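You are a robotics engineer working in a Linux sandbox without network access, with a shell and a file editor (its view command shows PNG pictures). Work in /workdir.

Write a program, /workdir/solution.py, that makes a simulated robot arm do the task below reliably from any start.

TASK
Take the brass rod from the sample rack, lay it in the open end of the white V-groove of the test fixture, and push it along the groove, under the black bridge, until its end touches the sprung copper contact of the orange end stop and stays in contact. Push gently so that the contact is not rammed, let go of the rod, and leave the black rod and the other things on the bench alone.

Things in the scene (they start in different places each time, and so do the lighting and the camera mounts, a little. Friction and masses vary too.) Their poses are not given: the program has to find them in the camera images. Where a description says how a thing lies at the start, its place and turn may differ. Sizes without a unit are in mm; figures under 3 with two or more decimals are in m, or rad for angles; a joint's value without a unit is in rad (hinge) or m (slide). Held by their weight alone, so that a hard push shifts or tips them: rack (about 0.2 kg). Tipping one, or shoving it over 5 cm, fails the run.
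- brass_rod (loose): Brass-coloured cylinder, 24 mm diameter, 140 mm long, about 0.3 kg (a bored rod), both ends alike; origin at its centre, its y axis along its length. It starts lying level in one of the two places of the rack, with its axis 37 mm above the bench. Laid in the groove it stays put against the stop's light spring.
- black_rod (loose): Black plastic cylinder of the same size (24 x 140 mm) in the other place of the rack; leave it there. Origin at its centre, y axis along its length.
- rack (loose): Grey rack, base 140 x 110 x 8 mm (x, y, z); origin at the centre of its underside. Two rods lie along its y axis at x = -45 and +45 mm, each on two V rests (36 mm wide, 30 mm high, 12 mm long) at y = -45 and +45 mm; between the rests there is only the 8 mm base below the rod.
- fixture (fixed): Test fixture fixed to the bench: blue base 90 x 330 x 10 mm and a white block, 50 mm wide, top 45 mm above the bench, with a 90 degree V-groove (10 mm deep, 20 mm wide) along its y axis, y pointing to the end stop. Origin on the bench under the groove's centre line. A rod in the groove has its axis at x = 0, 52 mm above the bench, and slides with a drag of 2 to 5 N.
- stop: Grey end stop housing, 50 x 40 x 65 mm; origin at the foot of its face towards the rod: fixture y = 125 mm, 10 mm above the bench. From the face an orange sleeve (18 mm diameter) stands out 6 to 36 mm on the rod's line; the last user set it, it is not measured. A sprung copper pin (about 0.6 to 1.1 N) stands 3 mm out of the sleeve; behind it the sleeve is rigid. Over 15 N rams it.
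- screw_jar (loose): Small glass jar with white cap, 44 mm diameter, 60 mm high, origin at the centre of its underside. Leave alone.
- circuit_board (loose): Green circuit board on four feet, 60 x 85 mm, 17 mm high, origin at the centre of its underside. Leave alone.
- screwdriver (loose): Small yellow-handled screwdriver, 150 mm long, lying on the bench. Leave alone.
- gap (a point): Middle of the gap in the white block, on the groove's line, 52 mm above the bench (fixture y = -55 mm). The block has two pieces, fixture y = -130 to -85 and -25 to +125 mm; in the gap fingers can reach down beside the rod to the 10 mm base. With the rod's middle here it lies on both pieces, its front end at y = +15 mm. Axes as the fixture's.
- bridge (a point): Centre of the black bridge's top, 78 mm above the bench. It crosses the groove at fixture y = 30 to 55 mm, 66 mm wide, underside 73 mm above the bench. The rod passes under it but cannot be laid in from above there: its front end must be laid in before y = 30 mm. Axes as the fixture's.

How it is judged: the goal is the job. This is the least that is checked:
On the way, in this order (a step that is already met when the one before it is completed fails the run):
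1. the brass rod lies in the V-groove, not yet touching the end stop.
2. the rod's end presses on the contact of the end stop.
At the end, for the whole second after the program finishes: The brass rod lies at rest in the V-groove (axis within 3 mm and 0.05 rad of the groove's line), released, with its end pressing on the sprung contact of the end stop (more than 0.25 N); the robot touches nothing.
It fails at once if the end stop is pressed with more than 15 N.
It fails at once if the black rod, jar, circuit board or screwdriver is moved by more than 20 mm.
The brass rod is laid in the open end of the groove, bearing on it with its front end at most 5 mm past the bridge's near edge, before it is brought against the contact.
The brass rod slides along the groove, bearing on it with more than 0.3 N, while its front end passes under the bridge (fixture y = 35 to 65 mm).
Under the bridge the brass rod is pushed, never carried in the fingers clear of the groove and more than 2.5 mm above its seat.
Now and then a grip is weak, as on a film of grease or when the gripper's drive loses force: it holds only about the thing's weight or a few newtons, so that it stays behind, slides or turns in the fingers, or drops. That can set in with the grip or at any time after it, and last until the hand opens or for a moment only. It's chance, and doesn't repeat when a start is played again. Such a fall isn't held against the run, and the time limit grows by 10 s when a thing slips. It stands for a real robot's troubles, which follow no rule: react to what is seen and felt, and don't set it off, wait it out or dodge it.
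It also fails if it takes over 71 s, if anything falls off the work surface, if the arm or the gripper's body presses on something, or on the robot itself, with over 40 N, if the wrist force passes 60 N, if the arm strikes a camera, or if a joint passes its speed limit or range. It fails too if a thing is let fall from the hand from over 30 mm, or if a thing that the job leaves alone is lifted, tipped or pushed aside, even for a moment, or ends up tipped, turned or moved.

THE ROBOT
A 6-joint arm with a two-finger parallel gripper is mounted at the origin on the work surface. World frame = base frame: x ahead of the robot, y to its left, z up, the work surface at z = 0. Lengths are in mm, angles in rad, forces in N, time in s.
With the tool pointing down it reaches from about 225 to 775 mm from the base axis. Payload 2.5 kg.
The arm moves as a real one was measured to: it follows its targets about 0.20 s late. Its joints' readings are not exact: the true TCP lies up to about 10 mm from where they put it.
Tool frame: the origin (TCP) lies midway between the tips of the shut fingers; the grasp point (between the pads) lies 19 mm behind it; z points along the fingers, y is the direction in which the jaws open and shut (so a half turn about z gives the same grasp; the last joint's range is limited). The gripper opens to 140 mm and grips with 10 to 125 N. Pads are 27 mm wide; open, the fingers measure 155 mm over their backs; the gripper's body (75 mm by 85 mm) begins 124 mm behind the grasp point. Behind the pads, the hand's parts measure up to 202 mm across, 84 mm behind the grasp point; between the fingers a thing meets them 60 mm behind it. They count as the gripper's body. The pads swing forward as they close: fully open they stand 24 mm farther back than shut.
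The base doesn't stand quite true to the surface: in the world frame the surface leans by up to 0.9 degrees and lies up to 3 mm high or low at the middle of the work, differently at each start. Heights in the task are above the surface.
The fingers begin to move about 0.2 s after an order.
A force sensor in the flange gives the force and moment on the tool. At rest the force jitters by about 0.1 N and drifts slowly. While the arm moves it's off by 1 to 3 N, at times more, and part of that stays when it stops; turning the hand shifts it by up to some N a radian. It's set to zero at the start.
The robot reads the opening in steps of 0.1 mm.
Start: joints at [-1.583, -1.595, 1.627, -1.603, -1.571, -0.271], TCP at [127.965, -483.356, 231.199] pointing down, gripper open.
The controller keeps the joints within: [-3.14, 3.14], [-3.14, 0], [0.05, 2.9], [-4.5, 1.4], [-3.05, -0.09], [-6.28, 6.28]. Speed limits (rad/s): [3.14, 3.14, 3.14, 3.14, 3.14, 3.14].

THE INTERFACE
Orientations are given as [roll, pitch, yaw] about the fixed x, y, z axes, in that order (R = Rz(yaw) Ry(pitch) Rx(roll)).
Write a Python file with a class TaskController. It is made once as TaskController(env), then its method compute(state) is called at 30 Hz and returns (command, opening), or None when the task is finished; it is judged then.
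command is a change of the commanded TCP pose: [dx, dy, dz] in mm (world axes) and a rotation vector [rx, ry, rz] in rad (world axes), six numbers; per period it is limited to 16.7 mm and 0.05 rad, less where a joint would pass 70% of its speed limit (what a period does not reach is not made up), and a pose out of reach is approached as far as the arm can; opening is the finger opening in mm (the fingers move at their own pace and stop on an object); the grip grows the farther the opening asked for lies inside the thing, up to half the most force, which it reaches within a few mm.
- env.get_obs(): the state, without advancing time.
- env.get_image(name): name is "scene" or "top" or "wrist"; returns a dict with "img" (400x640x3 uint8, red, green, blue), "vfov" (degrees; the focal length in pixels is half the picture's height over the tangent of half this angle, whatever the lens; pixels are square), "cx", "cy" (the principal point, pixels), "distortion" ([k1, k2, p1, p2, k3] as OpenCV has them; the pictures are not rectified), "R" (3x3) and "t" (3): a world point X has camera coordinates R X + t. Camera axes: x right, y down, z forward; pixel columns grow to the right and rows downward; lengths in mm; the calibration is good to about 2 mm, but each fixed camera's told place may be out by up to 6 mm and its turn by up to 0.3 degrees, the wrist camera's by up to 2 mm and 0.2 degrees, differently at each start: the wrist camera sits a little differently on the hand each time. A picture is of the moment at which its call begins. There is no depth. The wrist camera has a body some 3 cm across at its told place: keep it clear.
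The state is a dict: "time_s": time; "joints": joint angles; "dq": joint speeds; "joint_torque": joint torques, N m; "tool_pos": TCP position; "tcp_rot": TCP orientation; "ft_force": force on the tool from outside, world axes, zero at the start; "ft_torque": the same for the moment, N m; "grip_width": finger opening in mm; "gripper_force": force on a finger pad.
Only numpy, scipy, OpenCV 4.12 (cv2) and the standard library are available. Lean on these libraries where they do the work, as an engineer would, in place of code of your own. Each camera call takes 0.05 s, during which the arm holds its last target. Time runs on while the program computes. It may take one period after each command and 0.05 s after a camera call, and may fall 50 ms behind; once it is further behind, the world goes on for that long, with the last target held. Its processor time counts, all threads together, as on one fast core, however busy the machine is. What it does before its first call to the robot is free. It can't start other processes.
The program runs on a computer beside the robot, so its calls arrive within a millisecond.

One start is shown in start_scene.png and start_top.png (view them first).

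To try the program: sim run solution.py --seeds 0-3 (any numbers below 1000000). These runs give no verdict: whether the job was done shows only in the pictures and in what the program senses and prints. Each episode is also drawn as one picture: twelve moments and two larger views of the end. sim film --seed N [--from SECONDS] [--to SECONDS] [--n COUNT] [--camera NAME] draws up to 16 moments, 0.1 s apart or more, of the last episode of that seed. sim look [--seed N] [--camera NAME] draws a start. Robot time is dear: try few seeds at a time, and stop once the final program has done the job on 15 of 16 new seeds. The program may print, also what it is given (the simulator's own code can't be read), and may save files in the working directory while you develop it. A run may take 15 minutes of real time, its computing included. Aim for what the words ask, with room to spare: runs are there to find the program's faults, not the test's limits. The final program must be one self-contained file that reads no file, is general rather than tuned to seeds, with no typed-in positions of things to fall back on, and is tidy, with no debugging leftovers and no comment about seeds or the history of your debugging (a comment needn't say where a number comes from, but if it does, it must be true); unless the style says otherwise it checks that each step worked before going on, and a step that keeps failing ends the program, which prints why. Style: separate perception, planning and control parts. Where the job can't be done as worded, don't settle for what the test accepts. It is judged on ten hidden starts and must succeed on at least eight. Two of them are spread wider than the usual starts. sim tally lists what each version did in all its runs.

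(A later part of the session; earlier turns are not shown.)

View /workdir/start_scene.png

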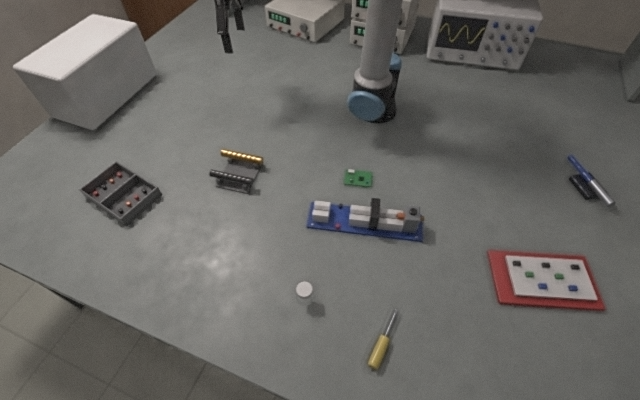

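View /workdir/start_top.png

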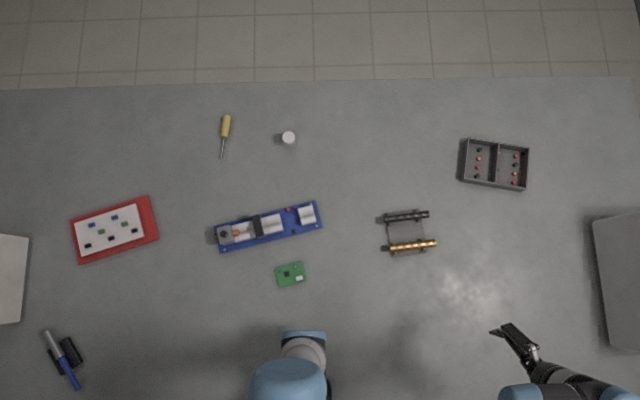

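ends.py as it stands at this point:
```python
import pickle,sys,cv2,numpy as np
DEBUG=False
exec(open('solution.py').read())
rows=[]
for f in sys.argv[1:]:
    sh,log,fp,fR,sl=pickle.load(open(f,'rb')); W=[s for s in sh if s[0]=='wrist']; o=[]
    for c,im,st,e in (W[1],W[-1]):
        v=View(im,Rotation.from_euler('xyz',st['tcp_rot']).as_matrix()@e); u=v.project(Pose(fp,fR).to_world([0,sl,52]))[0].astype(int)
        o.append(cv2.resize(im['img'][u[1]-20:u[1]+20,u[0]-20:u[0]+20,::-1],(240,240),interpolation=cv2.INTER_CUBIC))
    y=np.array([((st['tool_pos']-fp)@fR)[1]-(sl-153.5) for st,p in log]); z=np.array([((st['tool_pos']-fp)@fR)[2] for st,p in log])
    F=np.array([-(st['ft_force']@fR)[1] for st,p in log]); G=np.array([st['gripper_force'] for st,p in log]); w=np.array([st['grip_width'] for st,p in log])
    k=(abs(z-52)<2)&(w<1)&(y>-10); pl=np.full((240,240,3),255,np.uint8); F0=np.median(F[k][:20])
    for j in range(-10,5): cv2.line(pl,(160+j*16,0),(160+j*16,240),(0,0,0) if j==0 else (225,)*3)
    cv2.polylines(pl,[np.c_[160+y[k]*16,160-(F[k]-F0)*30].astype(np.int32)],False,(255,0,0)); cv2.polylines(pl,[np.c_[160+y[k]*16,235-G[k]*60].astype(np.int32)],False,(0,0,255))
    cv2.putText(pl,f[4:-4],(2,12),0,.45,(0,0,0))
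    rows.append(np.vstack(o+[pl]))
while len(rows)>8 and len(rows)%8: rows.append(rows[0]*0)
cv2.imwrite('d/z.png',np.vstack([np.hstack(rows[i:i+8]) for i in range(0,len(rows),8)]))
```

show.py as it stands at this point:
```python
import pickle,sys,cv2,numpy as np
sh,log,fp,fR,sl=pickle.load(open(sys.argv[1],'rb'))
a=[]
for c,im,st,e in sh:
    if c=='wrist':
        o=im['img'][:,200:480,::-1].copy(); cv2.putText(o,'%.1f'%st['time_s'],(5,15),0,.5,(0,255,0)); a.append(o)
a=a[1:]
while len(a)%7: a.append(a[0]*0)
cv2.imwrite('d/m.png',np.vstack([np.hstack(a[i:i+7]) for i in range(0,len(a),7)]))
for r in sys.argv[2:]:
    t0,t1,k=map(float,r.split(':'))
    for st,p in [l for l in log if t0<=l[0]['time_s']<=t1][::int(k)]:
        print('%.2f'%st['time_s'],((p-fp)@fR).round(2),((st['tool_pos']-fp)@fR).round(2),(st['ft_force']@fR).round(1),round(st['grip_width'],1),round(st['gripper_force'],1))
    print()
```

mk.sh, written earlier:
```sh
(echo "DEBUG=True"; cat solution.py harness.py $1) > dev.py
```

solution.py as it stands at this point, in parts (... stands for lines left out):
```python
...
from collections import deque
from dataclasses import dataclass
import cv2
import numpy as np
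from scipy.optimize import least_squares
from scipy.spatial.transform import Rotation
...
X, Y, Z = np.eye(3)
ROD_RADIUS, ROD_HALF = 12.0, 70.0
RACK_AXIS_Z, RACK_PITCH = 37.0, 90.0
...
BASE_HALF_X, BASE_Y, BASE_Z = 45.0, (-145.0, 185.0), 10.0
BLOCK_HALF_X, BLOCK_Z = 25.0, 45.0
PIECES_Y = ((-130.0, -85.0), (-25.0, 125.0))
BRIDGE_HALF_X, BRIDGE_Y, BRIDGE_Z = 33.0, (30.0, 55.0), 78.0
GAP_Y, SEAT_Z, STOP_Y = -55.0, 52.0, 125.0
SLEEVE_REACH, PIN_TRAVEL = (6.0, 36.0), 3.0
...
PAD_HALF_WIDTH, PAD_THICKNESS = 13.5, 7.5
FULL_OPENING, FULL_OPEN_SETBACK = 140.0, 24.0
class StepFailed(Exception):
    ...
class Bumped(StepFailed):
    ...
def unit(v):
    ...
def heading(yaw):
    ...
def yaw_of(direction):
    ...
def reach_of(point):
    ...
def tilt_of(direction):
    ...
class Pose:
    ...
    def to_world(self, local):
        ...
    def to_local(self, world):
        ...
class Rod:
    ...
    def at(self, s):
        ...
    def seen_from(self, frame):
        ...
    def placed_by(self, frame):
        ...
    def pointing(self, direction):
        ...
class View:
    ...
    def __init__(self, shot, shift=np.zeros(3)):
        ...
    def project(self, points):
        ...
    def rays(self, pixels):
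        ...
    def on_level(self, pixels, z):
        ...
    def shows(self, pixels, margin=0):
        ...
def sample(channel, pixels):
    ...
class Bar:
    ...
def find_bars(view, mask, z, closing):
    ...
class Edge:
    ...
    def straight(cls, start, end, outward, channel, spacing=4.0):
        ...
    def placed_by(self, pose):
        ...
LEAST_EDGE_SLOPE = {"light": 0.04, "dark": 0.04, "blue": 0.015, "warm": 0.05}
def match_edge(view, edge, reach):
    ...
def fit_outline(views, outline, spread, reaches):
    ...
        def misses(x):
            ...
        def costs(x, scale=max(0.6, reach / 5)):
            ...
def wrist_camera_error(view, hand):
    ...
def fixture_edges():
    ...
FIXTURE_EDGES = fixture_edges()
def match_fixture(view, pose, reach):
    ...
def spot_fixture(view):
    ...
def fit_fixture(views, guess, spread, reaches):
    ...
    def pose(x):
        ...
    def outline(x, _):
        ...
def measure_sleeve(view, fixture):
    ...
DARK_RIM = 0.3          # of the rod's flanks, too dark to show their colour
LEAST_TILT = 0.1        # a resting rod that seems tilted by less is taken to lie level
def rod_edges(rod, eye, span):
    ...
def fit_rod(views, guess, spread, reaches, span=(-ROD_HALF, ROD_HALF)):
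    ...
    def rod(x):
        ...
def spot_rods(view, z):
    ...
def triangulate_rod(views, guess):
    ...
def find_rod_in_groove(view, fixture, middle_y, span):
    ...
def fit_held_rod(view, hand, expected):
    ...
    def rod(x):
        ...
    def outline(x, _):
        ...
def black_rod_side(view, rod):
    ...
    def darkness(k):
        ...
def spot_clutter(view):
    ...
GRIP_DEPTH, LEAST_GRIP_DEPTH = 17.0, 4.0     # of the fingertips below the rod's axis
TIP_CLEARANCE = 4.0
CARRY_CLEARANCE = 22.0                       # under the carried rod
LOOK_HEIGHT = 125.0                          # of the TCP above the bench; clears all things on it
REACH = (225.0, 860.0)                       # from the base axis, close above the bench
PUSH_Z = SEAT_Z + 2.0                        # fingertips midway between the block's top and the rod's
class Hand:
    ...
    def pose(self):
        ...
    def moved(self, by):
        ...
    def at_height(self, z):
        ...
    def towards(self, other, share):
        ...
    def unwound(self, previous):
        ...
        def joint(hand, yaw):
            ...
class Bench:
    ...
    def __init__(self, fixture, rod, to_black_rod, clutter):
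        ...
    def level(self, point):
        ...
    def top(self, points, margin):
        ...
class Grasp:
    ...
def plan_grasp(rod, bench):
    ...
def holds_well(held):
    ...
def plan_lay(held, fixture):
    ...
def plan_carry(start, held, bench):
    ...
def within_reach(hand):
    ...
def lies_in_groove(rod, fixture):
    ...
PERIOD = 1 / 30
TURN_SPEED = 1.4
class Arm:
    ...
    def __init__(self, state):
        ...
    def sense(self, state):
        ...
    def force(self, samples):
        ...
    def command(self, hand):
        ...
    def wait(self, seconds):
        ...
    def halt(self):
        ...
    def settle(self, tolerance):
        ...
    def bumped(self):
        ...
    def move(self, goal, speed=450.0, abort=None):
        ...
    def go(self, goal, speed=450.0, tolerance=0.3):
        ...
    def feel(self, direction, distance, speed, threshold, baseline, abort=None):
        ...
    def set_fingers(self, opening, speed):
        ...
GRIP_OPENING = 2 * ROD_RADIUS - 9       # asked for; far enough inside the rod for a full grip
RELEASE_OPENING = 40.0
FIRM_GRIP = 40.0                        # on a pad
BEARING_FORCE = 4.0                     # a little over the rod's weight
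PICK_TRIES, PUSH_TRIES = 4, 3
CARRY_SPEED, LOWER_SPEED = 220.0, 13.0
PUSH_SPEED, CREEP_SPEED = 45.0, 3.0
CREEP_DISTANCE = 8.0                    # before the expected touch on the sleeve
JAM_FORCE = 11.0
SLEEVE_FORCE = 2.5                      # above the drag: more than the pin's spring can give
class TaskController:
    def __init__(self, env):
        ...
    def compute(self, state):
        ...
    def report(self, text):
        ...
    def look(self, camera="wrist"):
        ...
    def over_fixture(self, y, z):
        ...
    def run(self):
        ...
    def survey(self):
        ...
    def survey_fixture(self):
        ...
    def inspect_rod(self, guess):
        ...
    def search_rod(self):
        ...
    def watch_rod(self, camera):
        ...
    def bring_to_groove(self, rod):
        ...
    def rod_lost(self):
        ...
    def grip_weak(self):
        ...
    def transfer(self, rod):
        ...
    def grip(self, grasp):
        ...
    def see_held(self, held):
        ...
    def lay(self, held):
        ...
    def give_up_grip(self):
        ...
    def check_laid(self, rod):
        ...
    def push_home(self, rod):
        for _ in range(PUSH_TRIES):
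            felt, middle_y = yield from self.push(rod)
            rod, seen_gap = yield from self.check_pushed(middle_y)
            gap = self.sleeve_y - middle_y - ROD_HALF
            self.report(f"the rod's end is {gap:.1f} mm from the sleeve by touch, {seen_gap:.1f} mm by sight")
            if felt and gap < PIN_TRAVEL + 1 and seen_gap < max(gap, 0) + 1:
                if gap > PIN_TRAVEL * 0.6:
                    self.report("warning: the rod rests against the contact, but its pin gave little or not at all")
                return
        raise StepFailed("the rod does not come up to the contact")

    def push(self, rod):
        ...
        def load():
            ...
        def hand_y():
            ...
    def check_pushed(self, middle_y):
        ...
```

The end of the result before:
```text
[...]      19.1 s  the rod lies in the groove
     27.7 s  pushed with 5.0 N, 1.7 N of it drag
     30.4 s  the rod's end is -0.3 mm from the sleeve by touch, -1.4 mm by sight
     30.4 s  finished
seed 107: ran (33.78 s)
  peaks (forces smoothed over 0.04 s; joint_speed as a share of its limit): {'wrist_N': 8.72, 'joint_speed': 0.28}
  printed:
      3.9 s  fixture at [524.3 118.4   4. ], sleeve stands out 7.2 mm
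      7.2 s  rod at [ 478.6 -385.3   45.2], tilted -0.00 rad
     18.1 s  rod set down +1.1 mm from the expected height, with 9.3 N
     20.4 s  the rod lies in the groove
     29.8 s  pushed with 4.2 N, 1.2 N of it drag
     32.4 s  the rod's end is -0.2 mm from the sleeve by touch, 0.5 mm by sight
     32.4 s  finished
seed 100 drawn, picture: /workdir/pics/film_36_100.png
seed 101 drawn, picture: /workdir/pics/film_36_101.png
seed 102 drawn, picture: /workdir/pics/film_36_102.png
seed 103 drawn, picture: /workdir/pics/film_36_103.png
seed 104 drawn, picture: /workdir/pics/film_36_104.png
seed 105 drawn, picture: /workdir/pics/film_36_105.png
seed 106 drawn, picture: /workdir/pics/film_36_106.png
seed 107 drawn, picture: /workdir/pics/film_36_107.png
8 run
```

```bash
cd /workdir; cat > fin.py <<'E'
import cv2,numpy as np,sys,glob
o=[]
for f in sys.argv[1:]:
    a=cv2.imread(f); w=a[675:,:600]; c=cv2.resize(w[10:290,270:370],None,fx=2.4,fy=2.4,interpolation=cv2.INTER_CUBIC)
    cv2.putText(c,f[-7:-4],(2,18),0,.6,(0,255,0),2); t=cv2.resize(a[675+100:675+340,600+130:600+450],(240,180)); o.append(np.vstack([c,t]))
cv2.imwrite('d/z.png',np.hstack(o))
E
python3 fin.py pics/film_36_10?.png; wc -l solution.py; sed -n 1021p solution.py
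```

View /workdir/d/z.png

```text
1037 solution.py
        yield from arm.move(arm.target.moved(-1.5 * along), 5)      # unload slowly, so that the rod does not spring back
```

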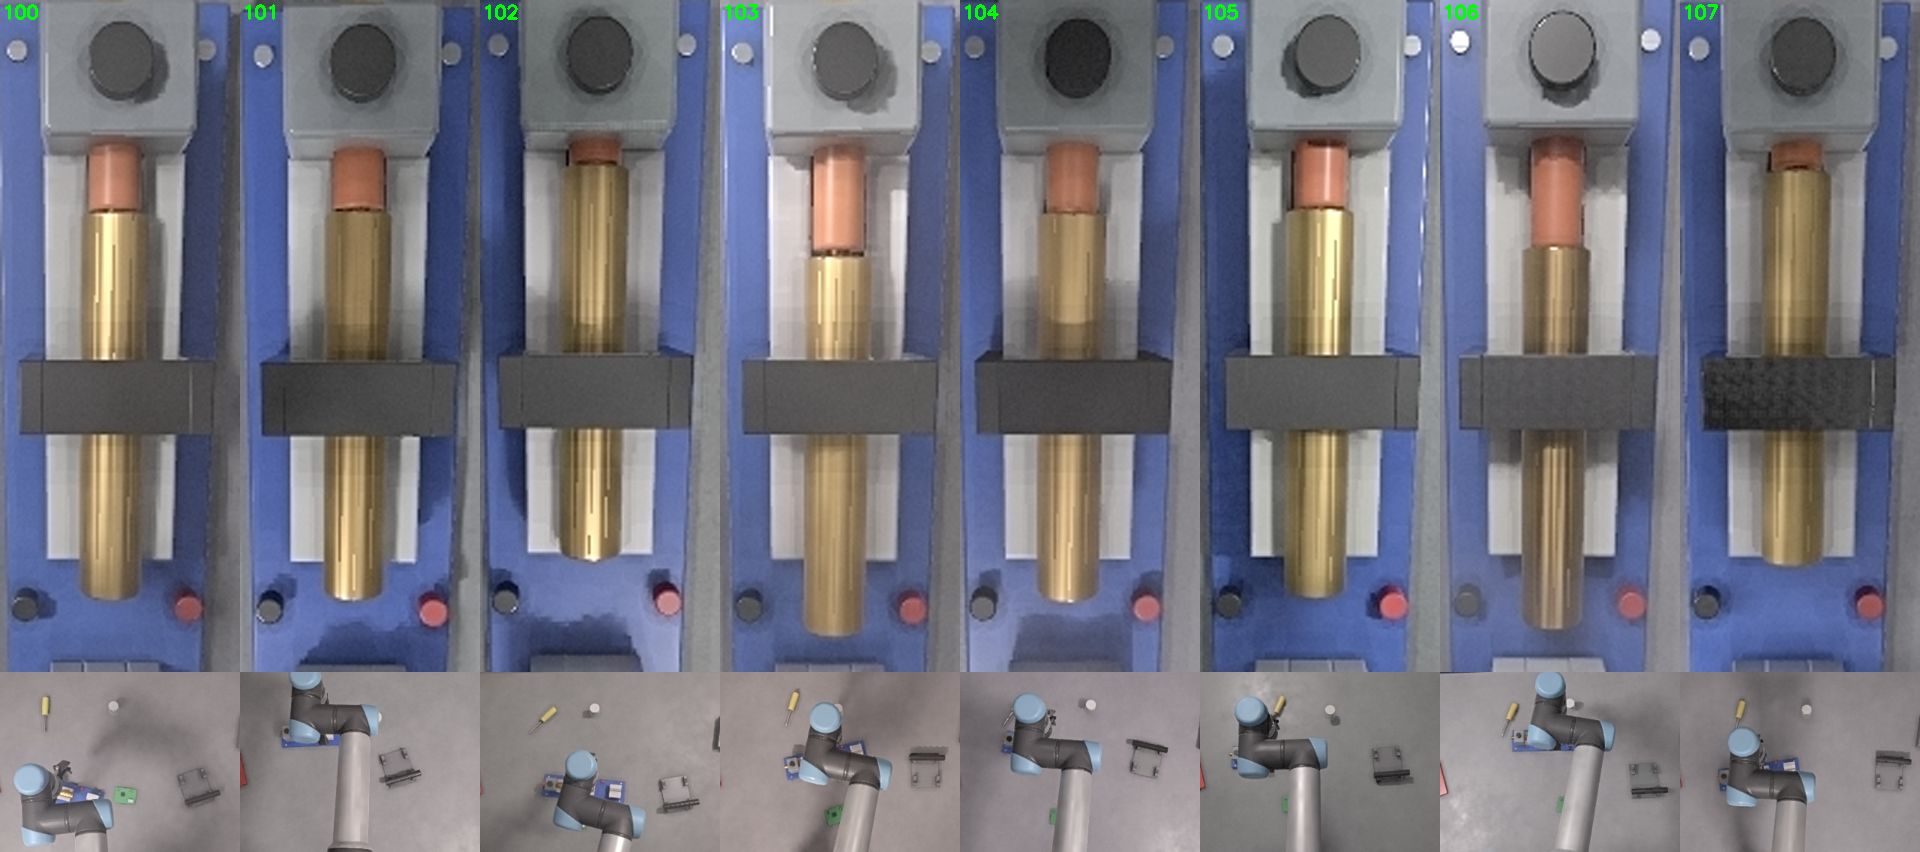

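```bash
cd /workdir; python3 - <<'E'
s=open('solution.py').read()
a="        yield from arm.move(arm.target.moved(-1.5 * along), 5)      # unload slowly, so that the rod does not spring back\n        yield from arm.move(arm.target.moved(-7 * along), 60)\n"
b="        # Unload slowly over the pin's whole travel, so that its spring cannot fling the rod back.\n        yield from arm.move(arm.target.moved(-(PIN_TRAVEL + 1) * along), 4)\n        yield from arm.move(arm.target.moved(-5 * along), 60)\n"
assert a in s; open('solution.py','w').write(s.replace(a,b))
E
cat > t1.py <<'E'

_T2=TaskController
class TaskController(_T2):
    def push_home(s,rod):
        yield from super().push_home(rod)
        for i in range(3):
            yield from s.arm.wait(1.0); print((yield from s.check_pushed(s.sleeve_y-70))[1])
E
sh mk.sh t1.py; sim run dev.py --seeds 103; python3 ends.py d/r_574_12.pkl; python3 show.py d/r_574_12.pkl 26.5:30.4:3
```

View /workdir/d/z.png

```text
seed 103: ran (39.8 s)
  peaks (forces smoothed over 0.04 s; joint_speed as a share of its limit): {'wrist_N': 6.98, 'joint_speed': 0.23}
  printed:
      3.9 s  fixture at [574.1  12.8   3.1], sleeve stands out 34.2 mm
      6.8 s  rod at [ 474.5 -367.    39.7], tilted -0.00 rad
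     17.1 s  rod set down +0.6 mm from the expected height, with 6.5 N
     19.3 s  the rod lies in the groove
     28.2 s  pushed with 4.3 N, 0.7 N of it drag
     31.7 s  the rod's end is -1.1 mm from the sleeve by touch, 0.2 mm by sight
    0.3039921815505977
    0.304221969933991
    0.2349389182801218
     38.5 s  finished
    d/r_574_12.pkl
seed 103 drawn, picture: /workdir/pics/film_37_103.png
1 run
26.50 [  0.   -65.35  54.  ] [  0.1  -66.19  54.11] [-4.5  1.7  0.5] -0.0 0.4
26.60 [  0.   -65.05  54.  ] [  0.1  -65.88  54.1 ] [-4.7  1.4  0.5] -0.0 0.4
26.70 [  0.   -64.75  54.  ] [  0.1  -65.58  54.11] [-4.5  1.8  0.3] -0.0 0.4
26.80 [  0.   -64.45  54.  ] [  0.1  -65.28  54.11] [-5.2  1.4  0.1] -0.0 0.4
26.90 [  0.   -64.15  54.  ] [  0.1  -64.98  54.11] [-4.7  1.3  0.2] -0.0 0.4
27.00 [  0.   -63.85  54.  ] [  0.1  -64.74  54.12] [-4.9  0.9  0.2] -0.0 0.7
27.10 [  0.   -63.55  54.  ] [  0.11 -64.47  54.13] [-4.8  1.1 -0.4] -0.0 0.7
27.20 [  0.   -63.25  54.  ] [  0.1  -64.18  54.13] [-4.9  0.7 -0.1] -0.0 0.7
27.30 [  0.   -62.95  54.  ] [  0.11 -63.89  54.13] [-4.5  0.5  0.1] -0.0 0.8
27.40 [  0.   -62.65  54.  ] [  0.11 -63.59  54.13] [-4.7  0.4 -0. ] -0.0 0.8
27.50 [  0.   -62.35  54.  ] [  0.11 -63.3   54.14] [-4.8  0.6 -0. ] -0.0 0.8
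27.60 [  0.   -62.05  54.  ] [  0.11 -63.01  54.14] [-4.9  0.8 -0.5] -0.0 0.8
27.70 [  0.   -61.75  54.  ] [  0.11 -62.71  54.14] [-5.   0.4 -0.2] -0.0 0.8
27.80 [  0.   -61.45  54.  ] [  0.11 -62.42  54.14] [-4.4  0.5 -0.2] -0.0 0.9
27.90 [  0.   -61.15  54.  ] [  0.11 -62.13  54.14] [-4.4  0.2 -0.1] -0.0 0.9
28.00 [  0.   -60.85  54.  ] [  0.11 -61.84  54.14] [-4.8  0.  -0.1] -0.0 0.9
28.10 [  0.   -60.55  54.  ] [  0.11 -61.7   54.17] [-4.6 -1.6 -0.6] -0.0 1.8
28.20 [  0.11 -61.7   54.17] [  0.1  -61.65  54.19] [-4.4 -3.  -1. ] -0.0 2.4
28.30 [  0.11 -61.79  54.17] [  0.09 -61.81  54.2 ] [-4.6 -1.1 -1.5] -0.0 1.5
28.40 [  0.11 -61.95  54.17] [  0.11 -61.87  54.19] [-4.7  0.2 -0.7] -0.0 0.9
28.50 [  0.11 -62.18  54.17] [  0.12 -61.91  54.18] [-4.6  1.3 -0.6] -0.0 0.4
28.60 [  0.11 -62.46  54.17] [  0.13 -61.99  54.18] [-4.8  1.4 -0.6] -0.0 0.2
28.70 [  0.11 -62.8   54.17] [  0.13 -62.21  54.18] [-4.8  1.7 -0.6] -0.0 0.2
28.80 [  0.11 -63.16  54.17] [  0.12 -62.47  54.18] [-5.1  1.7 -0.3] -0.0 0.2
28.90 [  0.11 -63.55  54.17] [  0.12 -62.78  54.17] [-5.2  1.5 -0.5] -0.0 0.1
29.00 [  0.11 -63.94  54.17] [  0.12 -63.13  54.17] [-5.   1.8 -0.2] -0.0 0.1
29.10 [  0.11 -64.32  54.17] [  0.12 -63.49  54.17] [-4.9  2.  -0.5] -0.0 0.1
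29.20 [  0.11 -64.68  54.17] [  0.12 -63.87  54.18] [-5.   2.2  0.4] -0.0 0.0
29.30 [  0.11 -65.    54.17] [  0.11 -64.23  54.17] [-5.2  2.5  0. ] -0.0 0.0
29.40 [  0.11 -65.27  54.17] [  0.11 -64.59  54.17] [-5.3  2.4  0. ] -0.0 0.0
29.50 [  0.11 -65.48  54.17] [  0.11 -64.9   54.17] [-5.5  2.7  0.5] -0.0 0.0
29.60 [  0.11 -65.61  54.17] [  0.11 -65.18  54.17] [-5.2  2.8 -0.2] -0.0 0.0
29.70 [  0.11 -65.68  54.17] [  0.11 -65.39  54.17] [-5.3  2.9 -0. ] -0.0 0.0
29.80 [  0.11 -66.02  54.17] [  0.11 -65.54  54.17] [-5.5  3.1  0.1] -0.0 0.0
29.90 [  0.11 -67.53  54.17] [  0.11 -65.69  54.17] [-5.6  2.8 -0.1] -0.0 0.0
30.00 [  0.11 -69.43  54.17] [  0.12 -66.25  54.18] [-5.6  3.  -0.2] -0.0 0.0
30.10 [  0.11 -70.6   54.17] [  0.12 -67.5   54.17] [-5.5  3.1 -0.1] -0.0 0.0
30.20 [  0.14 -70.7   55.7 ] [  0.11 -68.96  54.17] [-5.1  3.2 -1.2] -0.0 0.0
30.30 [  0.26 -70.76  63.16] [ 6.000e-02 -6.993e+01  5.441e+01] [-5.4  2.6 -1.1] -0.0 0.0
30.40 [  0.46 -70.86  74.7 ] [ 3.000e-02 -7.036e+01  5.692e+01] [-5.5  2.2 -0.7] -0.0 0.0

numpy/_core/fromnumeric.py:3860: RuntimeWarning: Mean of empty slice.
  return _methods._mean(a, axis=axis, dtype=dtype,
numpy/_core/_methods.py:144: RuntimeWarning: invalid value encountered in scalar divide
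  ret = ret.dtype.type(ret / rcount)
```

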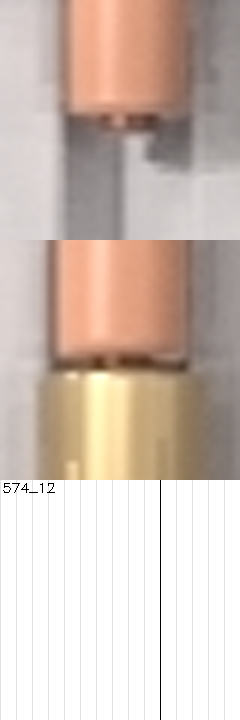

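```bash
cd /workdir; python3 - <<'E'
s=open('solution.py').read()
a="            if felt and gap < PIN_TRAVEL + 1 and seen_gap < max(gap, 0) + 1:\n"
b="            # Where the drag is low, the spring moves the rod back by a part of the pin's travel.\n            if felt and gap < PIN_TRAVEL + 1 and seen_gap < max(gap + 1, PIN_TRAVEL / 2):\n"
assert a in s; open('solution.py','w').write(s.replace(a,b))
E
grep -n -i -e debug -e seed -e 'open(' solution.py; sim run solution.py --seeds 200-207 | grep -v -e drawn -e printed -e 'fixture at' -e 'lies in'
```

```bash
cd /workdir; sim run solution.py --seeds 208-215 | grep -v -e drawn -e printed -e 'fixture at' -e 'lies in'; python3 fin.py $(for i in 0 1 2 3 4 5 6 7; do ls pics/film_*_20$i.png; done); cp d/z.png d/z1.png; python3 fin.py $(for i in 08 09 10 11 12 13 14 15; do ls pics/film_*_2$i.png; done); python3 -c "
import cv2,numpy as np
cv2.imwrite('d/z.png',np.vstack([cv2.imread('d/z1.png'),cv2.imread('d/z.png')]))"; sim tally
```

View /workdir/d/z.png

```text
seed 200: ran (31.92 s)
  peaks (forces smoothed over 0.04 s; joint_speed as a share of its limit): {'wrist_N': 5.56, 'joint_speed': 0.37}
      6.3 s  rod at [ 626.8 -187.    46.9], tilted -0.00 rad
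     16.2 s  rod set down +0.7 mm from the expected height, with 5.7 N
     27.0 s  pushed with 5.3 N, 2.0 N of it drag
     30.6 s  the rod's end is 0.1 mm from the sleeve by touch, 0.6 mm by sight
     30.6 s  finished
seed 201: ran (32.95 s)
  peaks (forces smoothed over 0.04 s; joint_speed as a share of its limit): {'wrist_N': 5.86, 'joint_speed': 0.27}
      6.8 s  rod at [ 478.3 -357.2   39.5], tilted -0.00 rad
     17.4 s  rod set down +0.5 mm from the expected height, with 7.2 N
     28.1 s  pushed with 6.0 N, 2.7 N of it drag
     31.6 s  the rod's end is 1.2 mm from the sleeve by touch, -1.1 mm by sight
     31.6 s  finished
seed 202: ran (32.85 s)
  peaks (forces smoothed over 0.04 s; joint_speed as a share of its limit): {'wrist_N': 8.5, 'joint_speed': 0.27}
      6.7 s  rod at [ 586.7 -368.8   41.2], tilted -0.00 rad
     16.6 s  rod set down +1.0 mm from the expected height, with 7.9 N
     28.0 s  pushed with 5.1 N, 1.6 N of it drag
     31.5 s  the rod's end is -0.6 mm from the sleeve by touch, -1.4 mm by sight
     31.5 s  finished
seed 203: ran (40.25 s)
  peaks (forces smoothed over 0.04 s; joint_speed as a share of its limit): {'wrist_N': 6.47, 'joint_speed': 0.31}
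      6.2 s  rod at [ 580.5 -257.    47.8], tilted -0.00 rad
      9.4 s  the grip gave way as the rod was lifted
     14.2 s  rod at [ 580.  -257.1   47.3], tilted -0.00 rad
     23.8 s  rod set down +1.0 mm from the expected height, with 8.5 N
     35.5 s  pushed with 5.2 N, 1.9 N of it drag
     38.9 s  the rod's end is 0.1 mm from the sleeve by touch, -1.1 mm by sight
     38.9 s  finished
seed 204: ran (34.52 s)
  peaks (forces smoothed over 0.04 s; joint_speed as a share of its limit): {'wrist_N': 5.64, 'joint_speed': 0.37}
      7.0 s  rod at [ 665.5 -274.9   45.1], tilted -0.00 rad
     18.7 s  rod set down -3.5 mm from the expected height, with 6.2 N
     29.7 s  pushed with 5.4 N, 2.2 N of it drag
     33.2 s  the rod's end is -0.2 mm from the sleeve by touch, -2.7 mm by sight
     33.2 s  finished
seed 205: ran (32.92 s)
  peaks (forces smoothed over 0.04 s; joint_speed as a share of its limit): {'wrist_N': 6.43, 'joint_speed': 0.32}
      6.5 s  rod at [ 465.5 -247.6   42.5], tilted -0.00 rad
     16.4 s  rod set down +2.5 mm from the expected height, with 7.5 N
     28.2 s  pushed with 5.6 N, 2.1 N of it drag
     31.6 s  the rod's end is -0.4 mm from the sleeve by touch, -1.5 mm by sight
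     31.6 s  finished
seed 206: ran (33.15 s)
  peaks (forces smoothed over 0.04 s; joint_speed as a share of its limit): {'wrist_N': 8.29, 'joint_speed': 0.27}
      6.7 s  rod at [ 565.3 -391.4   43.5], tilted -0.00 rad
     17.1 s  rod set down +0.5 mm from the expected height, with 9.3 N
     28.3 s  pushed with 8.1 N, 2.1 N of it drag
     31.8 s  the rod's end is 2.1 mm from the sleeve by touch, 0.3 mm by sight
     31.8 s  warning: the rod rests against the contact, but its pin gave little or not at all
     31.8 s  finished
seed 207: ran (33.82 s)
  peaks (forces smoothed over 0.04 s; joint_speed as a share of its limit): {'wrist_N': 6.75, 'joint_speed': 0.32}
      6.9 s  rod at [ 424.9 -204.9   46.1], tilted -0.00 rad
     18.0 s  rod set down +1.0 mm from the expected height, with 7.6 N
     29.0 s  pushed with 5.2 N, 1.7 N of it drag
     32.5 s  the rod's end is 0.1 mm from the sleeve by touch, 0.7 mm by sight
     32.5 s  finished
8 run
```

```text
seed 208: ran (32.02 s)
  peaks (forces smoothed over 0.04 s; joint_speed as a share of its limit): {'wrist_N': 6.9, 'joint_speed': 0.44}
      6.3 s  rod at [ 618.7 -186.    43.4], tilted -0.00 rad
     15.8 s  rod set down +0.4 mm from the expected height, with 7.3 N
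     27.2 s  pushed with 5.8 N, 2.4 N of it drag
     30.7 s  the rod's end is 0.0 mm from the sleeve by touch, -0.8 mm by sight
     30.7 s  finished
seed 209: ran (33.22 s)
  peaks (forces smoothed over 0.04 s; joint_speed as a share of its limit): {'wrist_N': 9.66, 'joint_speed': 0.39}
      6.6 s  rod at [ 610.5 -271.7   45.2], tilted -0.00 rad
     17.2 s  rod set down +0.5 mm from the expected height, with 10.1 N
     28.4 s  pushed with 5.6 N, 2.1 N of it drag
     31.9 s  the rod's end is -0.1 mm from the sleeve by touch, -2.4 mm by sight
     31.9 s  finished
seed 210: ran (32.95 s)
  peaks (forces smoothed over 0.04 s; joint_speed as a share of its limit): {'wrist_N': 10.12, 'joint_speed': 0.3}
      6.9 s  rod at [ 415.3 -327.9   44.2], tilted -0.00 rad
     17.4 s  rod set down +0.9 mm from the expected height, with 10.7 N
     28.1 s  pushed with 5.9 N, 2.4 N of it drag
     31.6 s  the rod's end is 0.2 mm from the sleeve by touch, -1.6 mm by sight
     31.6 s  finished
seed 211: ran (41.02 s)
  peaks (forces smoothed over 0.04 s; joint_speed as a share of its limit): {'wrist_N': 7.28, 'joint_speed': 0.43}
      6.6 s  rod at [ 554.2 -185.7   41.3], tilted -0.00 rad
      9.8 s  no firm grip on the rod
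     14.6 s  rod at [ 553.9 -186.    40.9], tilted -0.00 rad
     25.2 s  rod set down +0.1 mm from the expected height, with 8.1 N
     36.1 s  pushed with 5.6 N, 2.3 N of it drag
     39.7 s  the rod's end is -0.1 mm from the sleeve by touch, -1.1 mm by sight
     39.7 s  finished
seed 212: ran (33.42 s)
  peaks (forces smoothed over 0.04 s; joint_speed as a share of its limit): {'wrist_N': 7.75, 'joint_speed': 0.25}
      6.7 s  rod at [ 441.9 -315.1   44.9], tilted -0.00 rad
     16.7 s  rod set down +0.4 mm from the expected height, with 7.6 N
     28.6 s  pushed with 4.6 N, 0.9 N of it drag
     32.1 s  the rod's end is -1.4 mm from the sleeve by touch, -0.7 mm by sight
     32.1 s  finished
seed 213: ran (33.65 s)
  peaks (forces smoothed over 0.04 s; joint_speed as a share of its limit): {'wrist_N': 6.86, 'joint_speed': 0.34}
      6.7 s  rod at [ 585.7 -215.5   45.4], tilted -0.00 rad
     17.0 s  rod set down +0.6 mm from the expected height, with 8.9 N
     28.9 s  pushed with 4.6 N, 1.3 N of it drag
     32.3 s  the rod's end is -0.6 mm from the sleeve by touch, -3.0 mm by sight
     32.3 s  finished
seed 214: ran (34.75 s)
  peaks (forces smoothed over 0.04 s; joint_speed as a share of its limit): {'wrist_N': 5.83, 'joint_speed': 0.28}
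      6.9 s  rod at [ 672.3 -213.5   44.3], tilted -0.00 rad
     18.5 s  rod set down -4.3 mm from the expected height, with 5.1 N
     29.9 s  pushed with 5.3 N, 1.9 N of it drag
     33.4 s  the rod's end is -0.1 mm from the sleeve by touch, -1.1 mm by sight
     33.4 s  finished
seed 215: ran (33.45 s)
  peaks (forces smoothed over 0.04 s; joint_speed as a share of its limit): {'wrist_N': 8.5, 'joint_speed': 0.28}
      6.8 s  rod at [ 592.5 -244.1   44.8], tilted -0.00 rad
     16.9 s  rod set down +0.9 mm from the expected height, with 9.1 N
     28.7 s  pushed with 5.3 N, 2.4 N of it drag
     32.1 s  the rod's end is -0.9 mm from the sleeve by touch, -2.0 mm by sight
     32.1 s  finished
8 run
versions 1-8: 14 runs
version 9, dev.py: 6 runs, on seeds 6-11; peak wrist force 8 N, highest fall 2 mm, largest shift of a thing to be left alone 0 mm
version 10, dev.py: 1 runs, on seeds 12; peak wrist force 8 N, highest fall 39 mm, largest shift of a thing to be left alone 184 mm
version 11, dev.py: 1 runs, on seeds 13; peak wrist force 6 N, highest fall 45 mm, largest shift of a thing to be left alone 71 mm
version 12, dev.py: 1 runs, on seeds 14; peak wrist force 7 N, highest fall 16 mm, largest shift of a thing to be left alone 3 mm
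version 13, dev.py: 1 runs, on seeds 13; peak wrist force 6 N, highest fall 8 mm, largest shift of a thing to be left alone 0 mm
version 14, dev.py: 1 runs, on seeds 20; peak wrist force 6 N, highest fall 12 mm, largest shift of a thing to be left alone 1 mm
version 15, dev.py: 1 runs, on seeds 22; peak wrist force 6 N, highest fall 0 mm, largest shift of a thing to be left alone 1 mm
version 16, dev.py: 1 runs, on seeds 46; peak wrist force 7 N, highest fall 0 mm, largest shift of a thing to be left alone 2 mm
version 17, dev.py: 1 runs, on seeds 23; peak wrist force 18 N, highest fall 16 mm, largest shift of a thing to be left alone 0 mm
version 18, solution.py: 8 runs, on seeds 100-107; peak wrist force 14 N, highest fall 0 mm, largest shift of a thing to be left alone 1 mm
version 19, dev.py: 1 runs, on seeds 103; peak wrist force 7 N, highest fall 0 mm, largest shift of a thing to be left alone 0 mm
version 20, solution.py as it stands: 16 runs, on seeds 200-215; peak wrist force 10 N, highest fall 0 mm, largest shift of a thing to be left alone 1 mm
```

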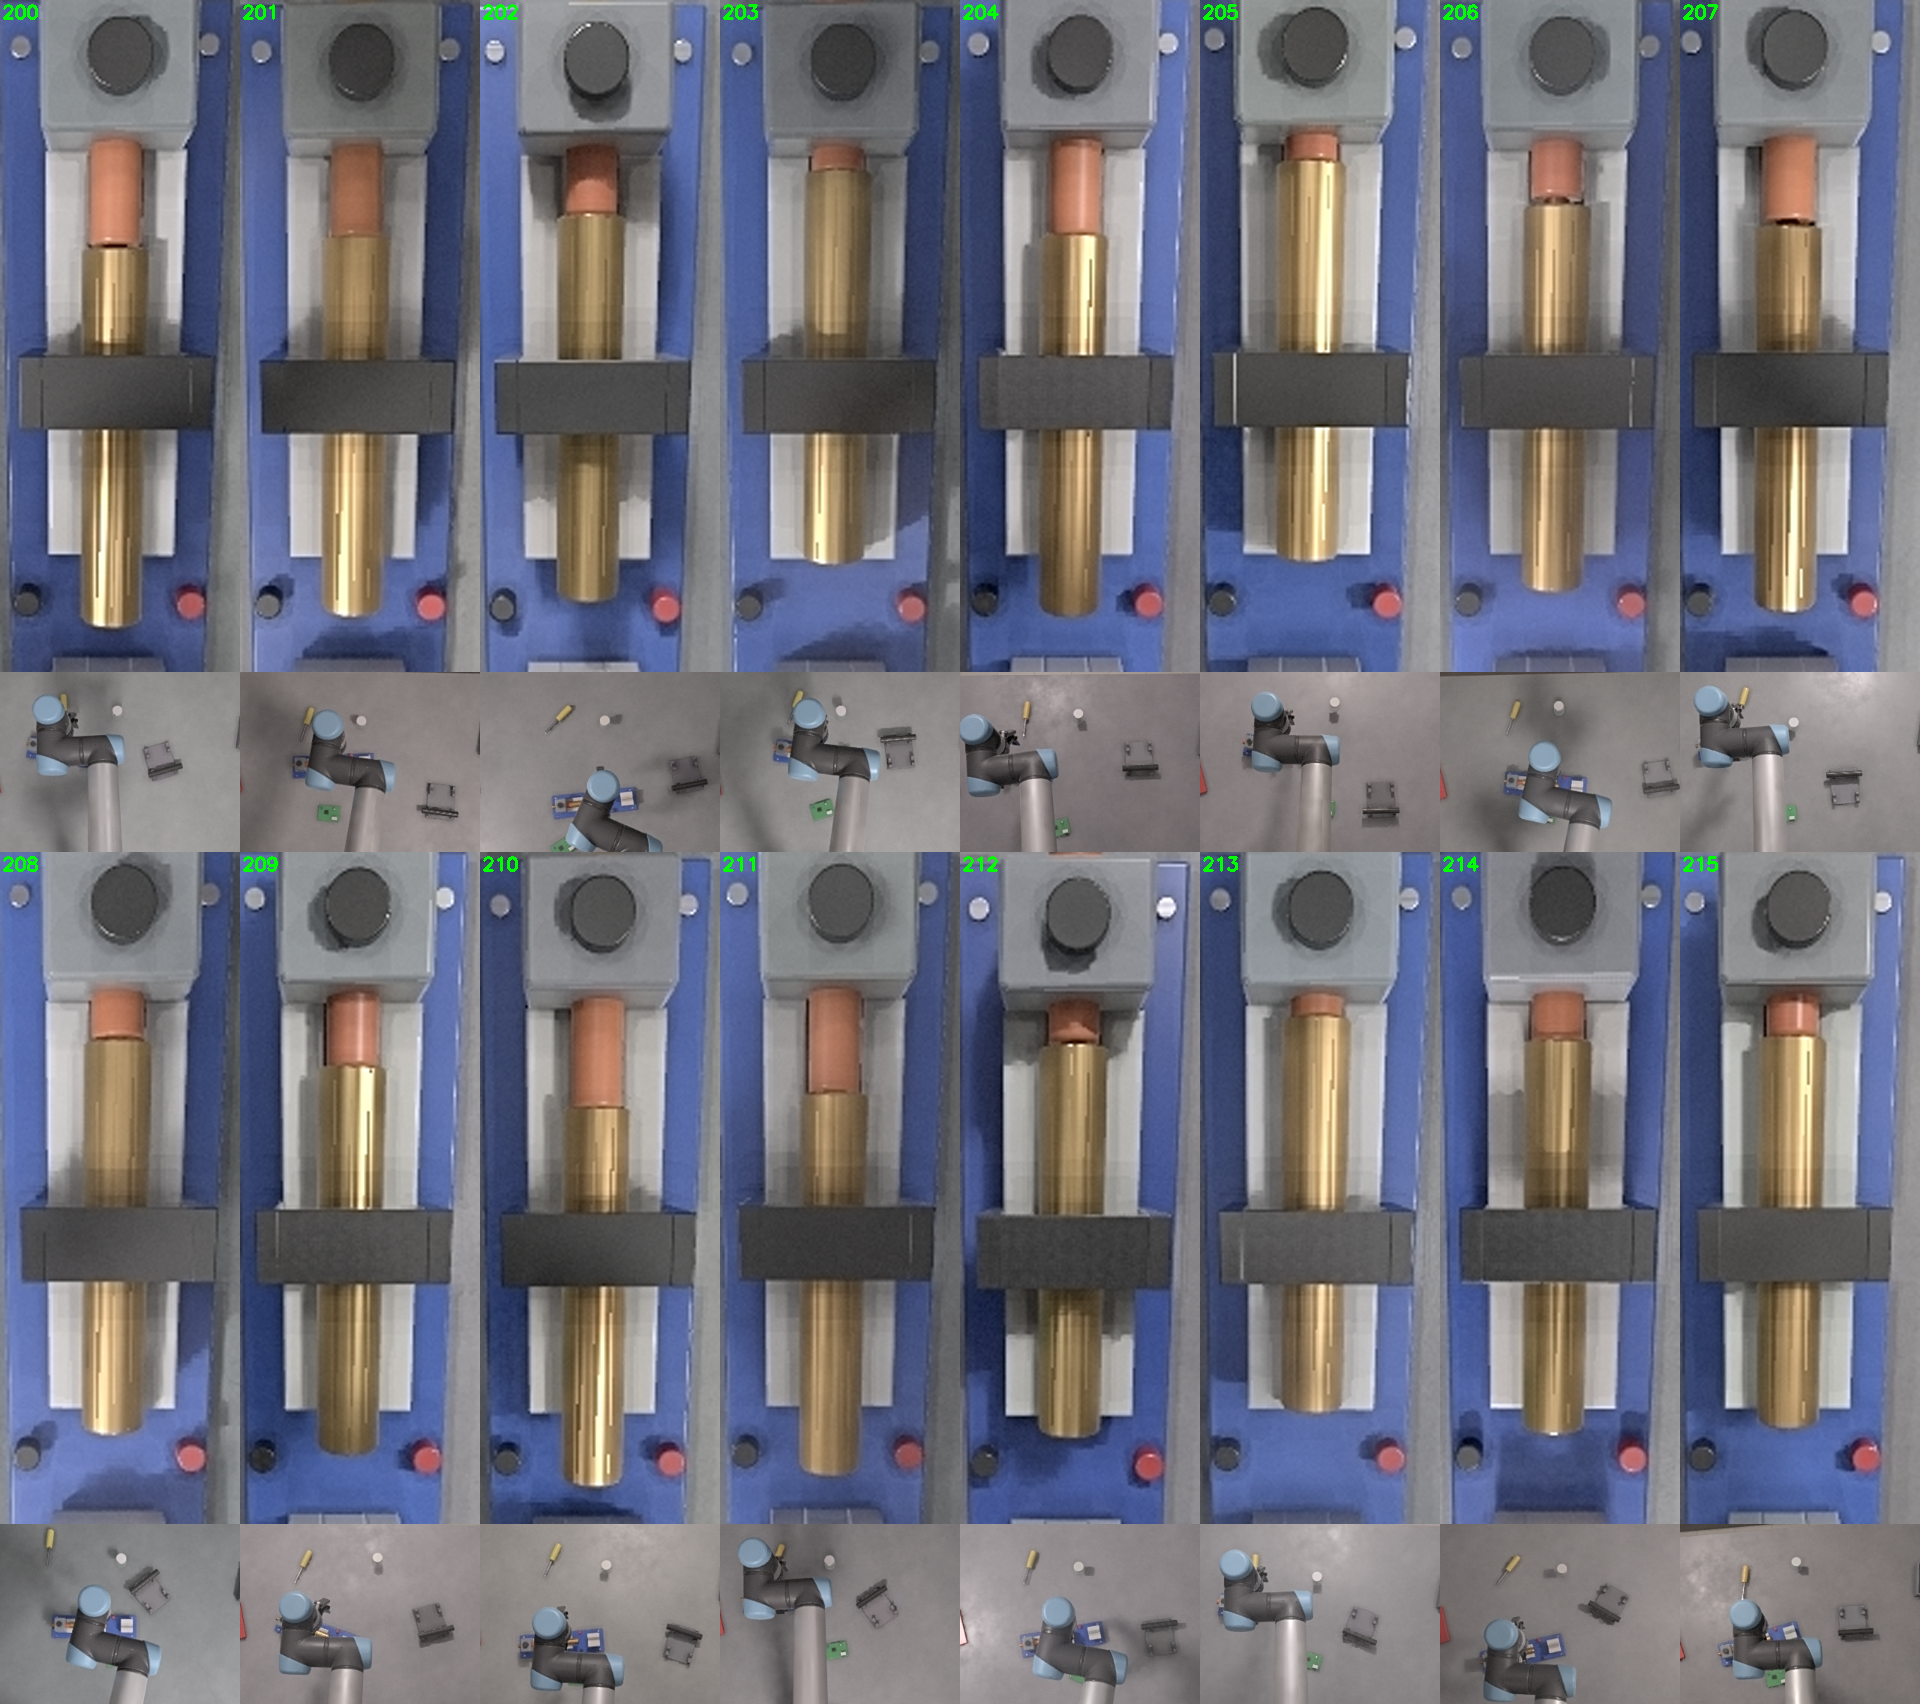

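```bash
cd /workdir; sim film --seed 12 --from 11.6 --to 14.6 --n 12 --camera scene; cp solution.py d/v20.py; ls pics | grep part
```

View /workdir/pics/film_21_12.png

```text
picture: /workdir/pics/part_2_12.png
part_0_2.png
part_1_13.png
part_2_12.png
```

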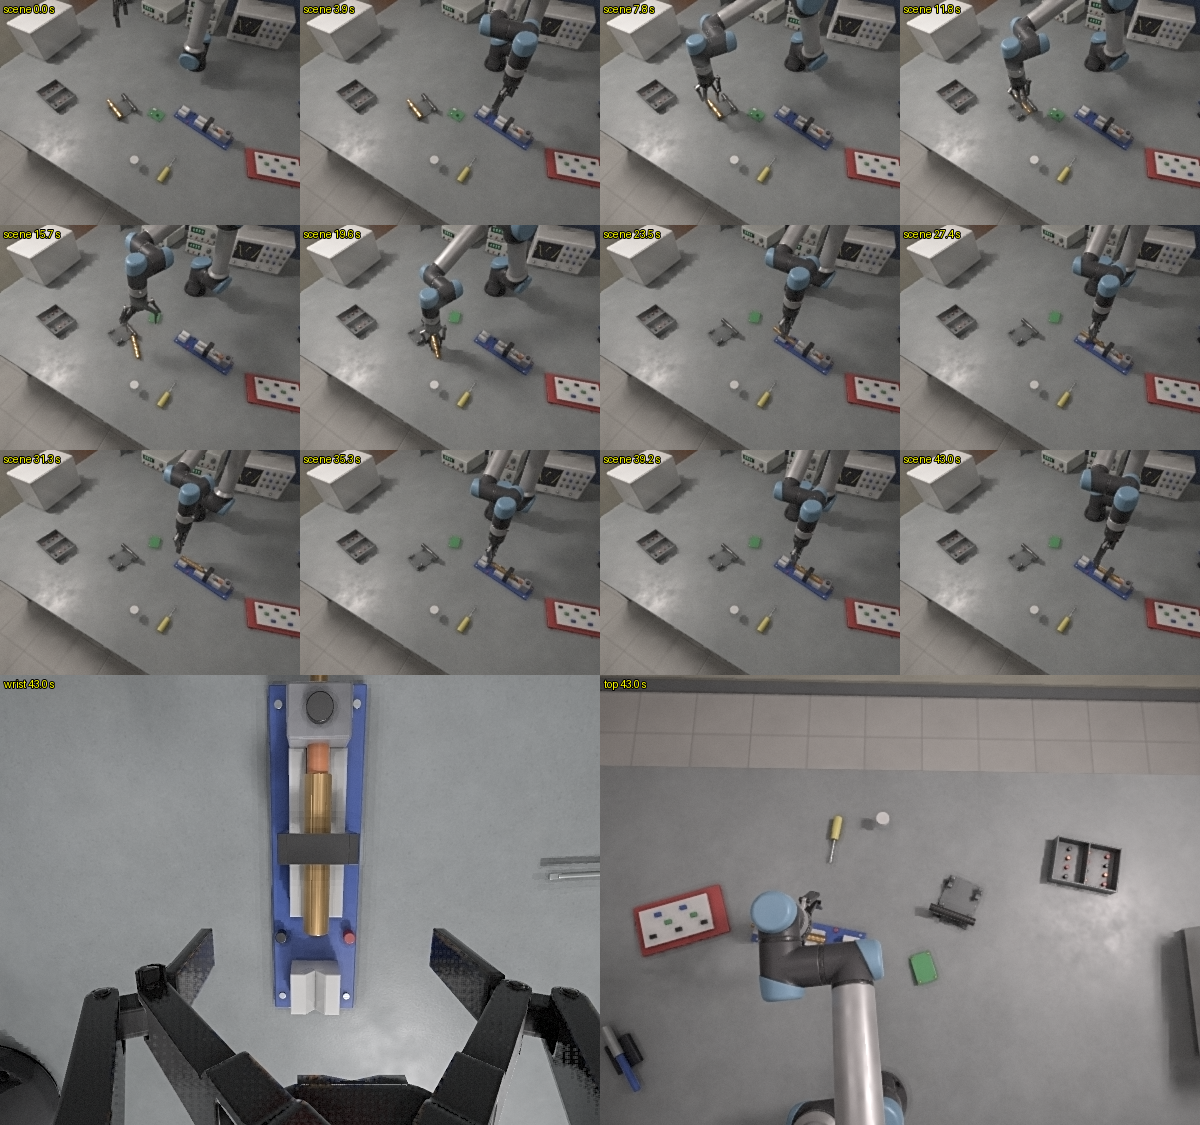

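```bash
cd /workdir; cmp solution.py d/v20.py && rm -rf d dev.py probe.py part?.py off?.py t?.py harness.py mk.sh mont.py show.py ends.py fin.py __pycache__; ls; sim tally | tail -1
```

```text
pics
solution.py
start_scene.png
start_top.png
version 20, solution.py as it stands: 16 runs, on seeds 200-215; peak wrist force 10 N, highest fall 0 mm, largest shift of a thing to be left alone 1 mm
```

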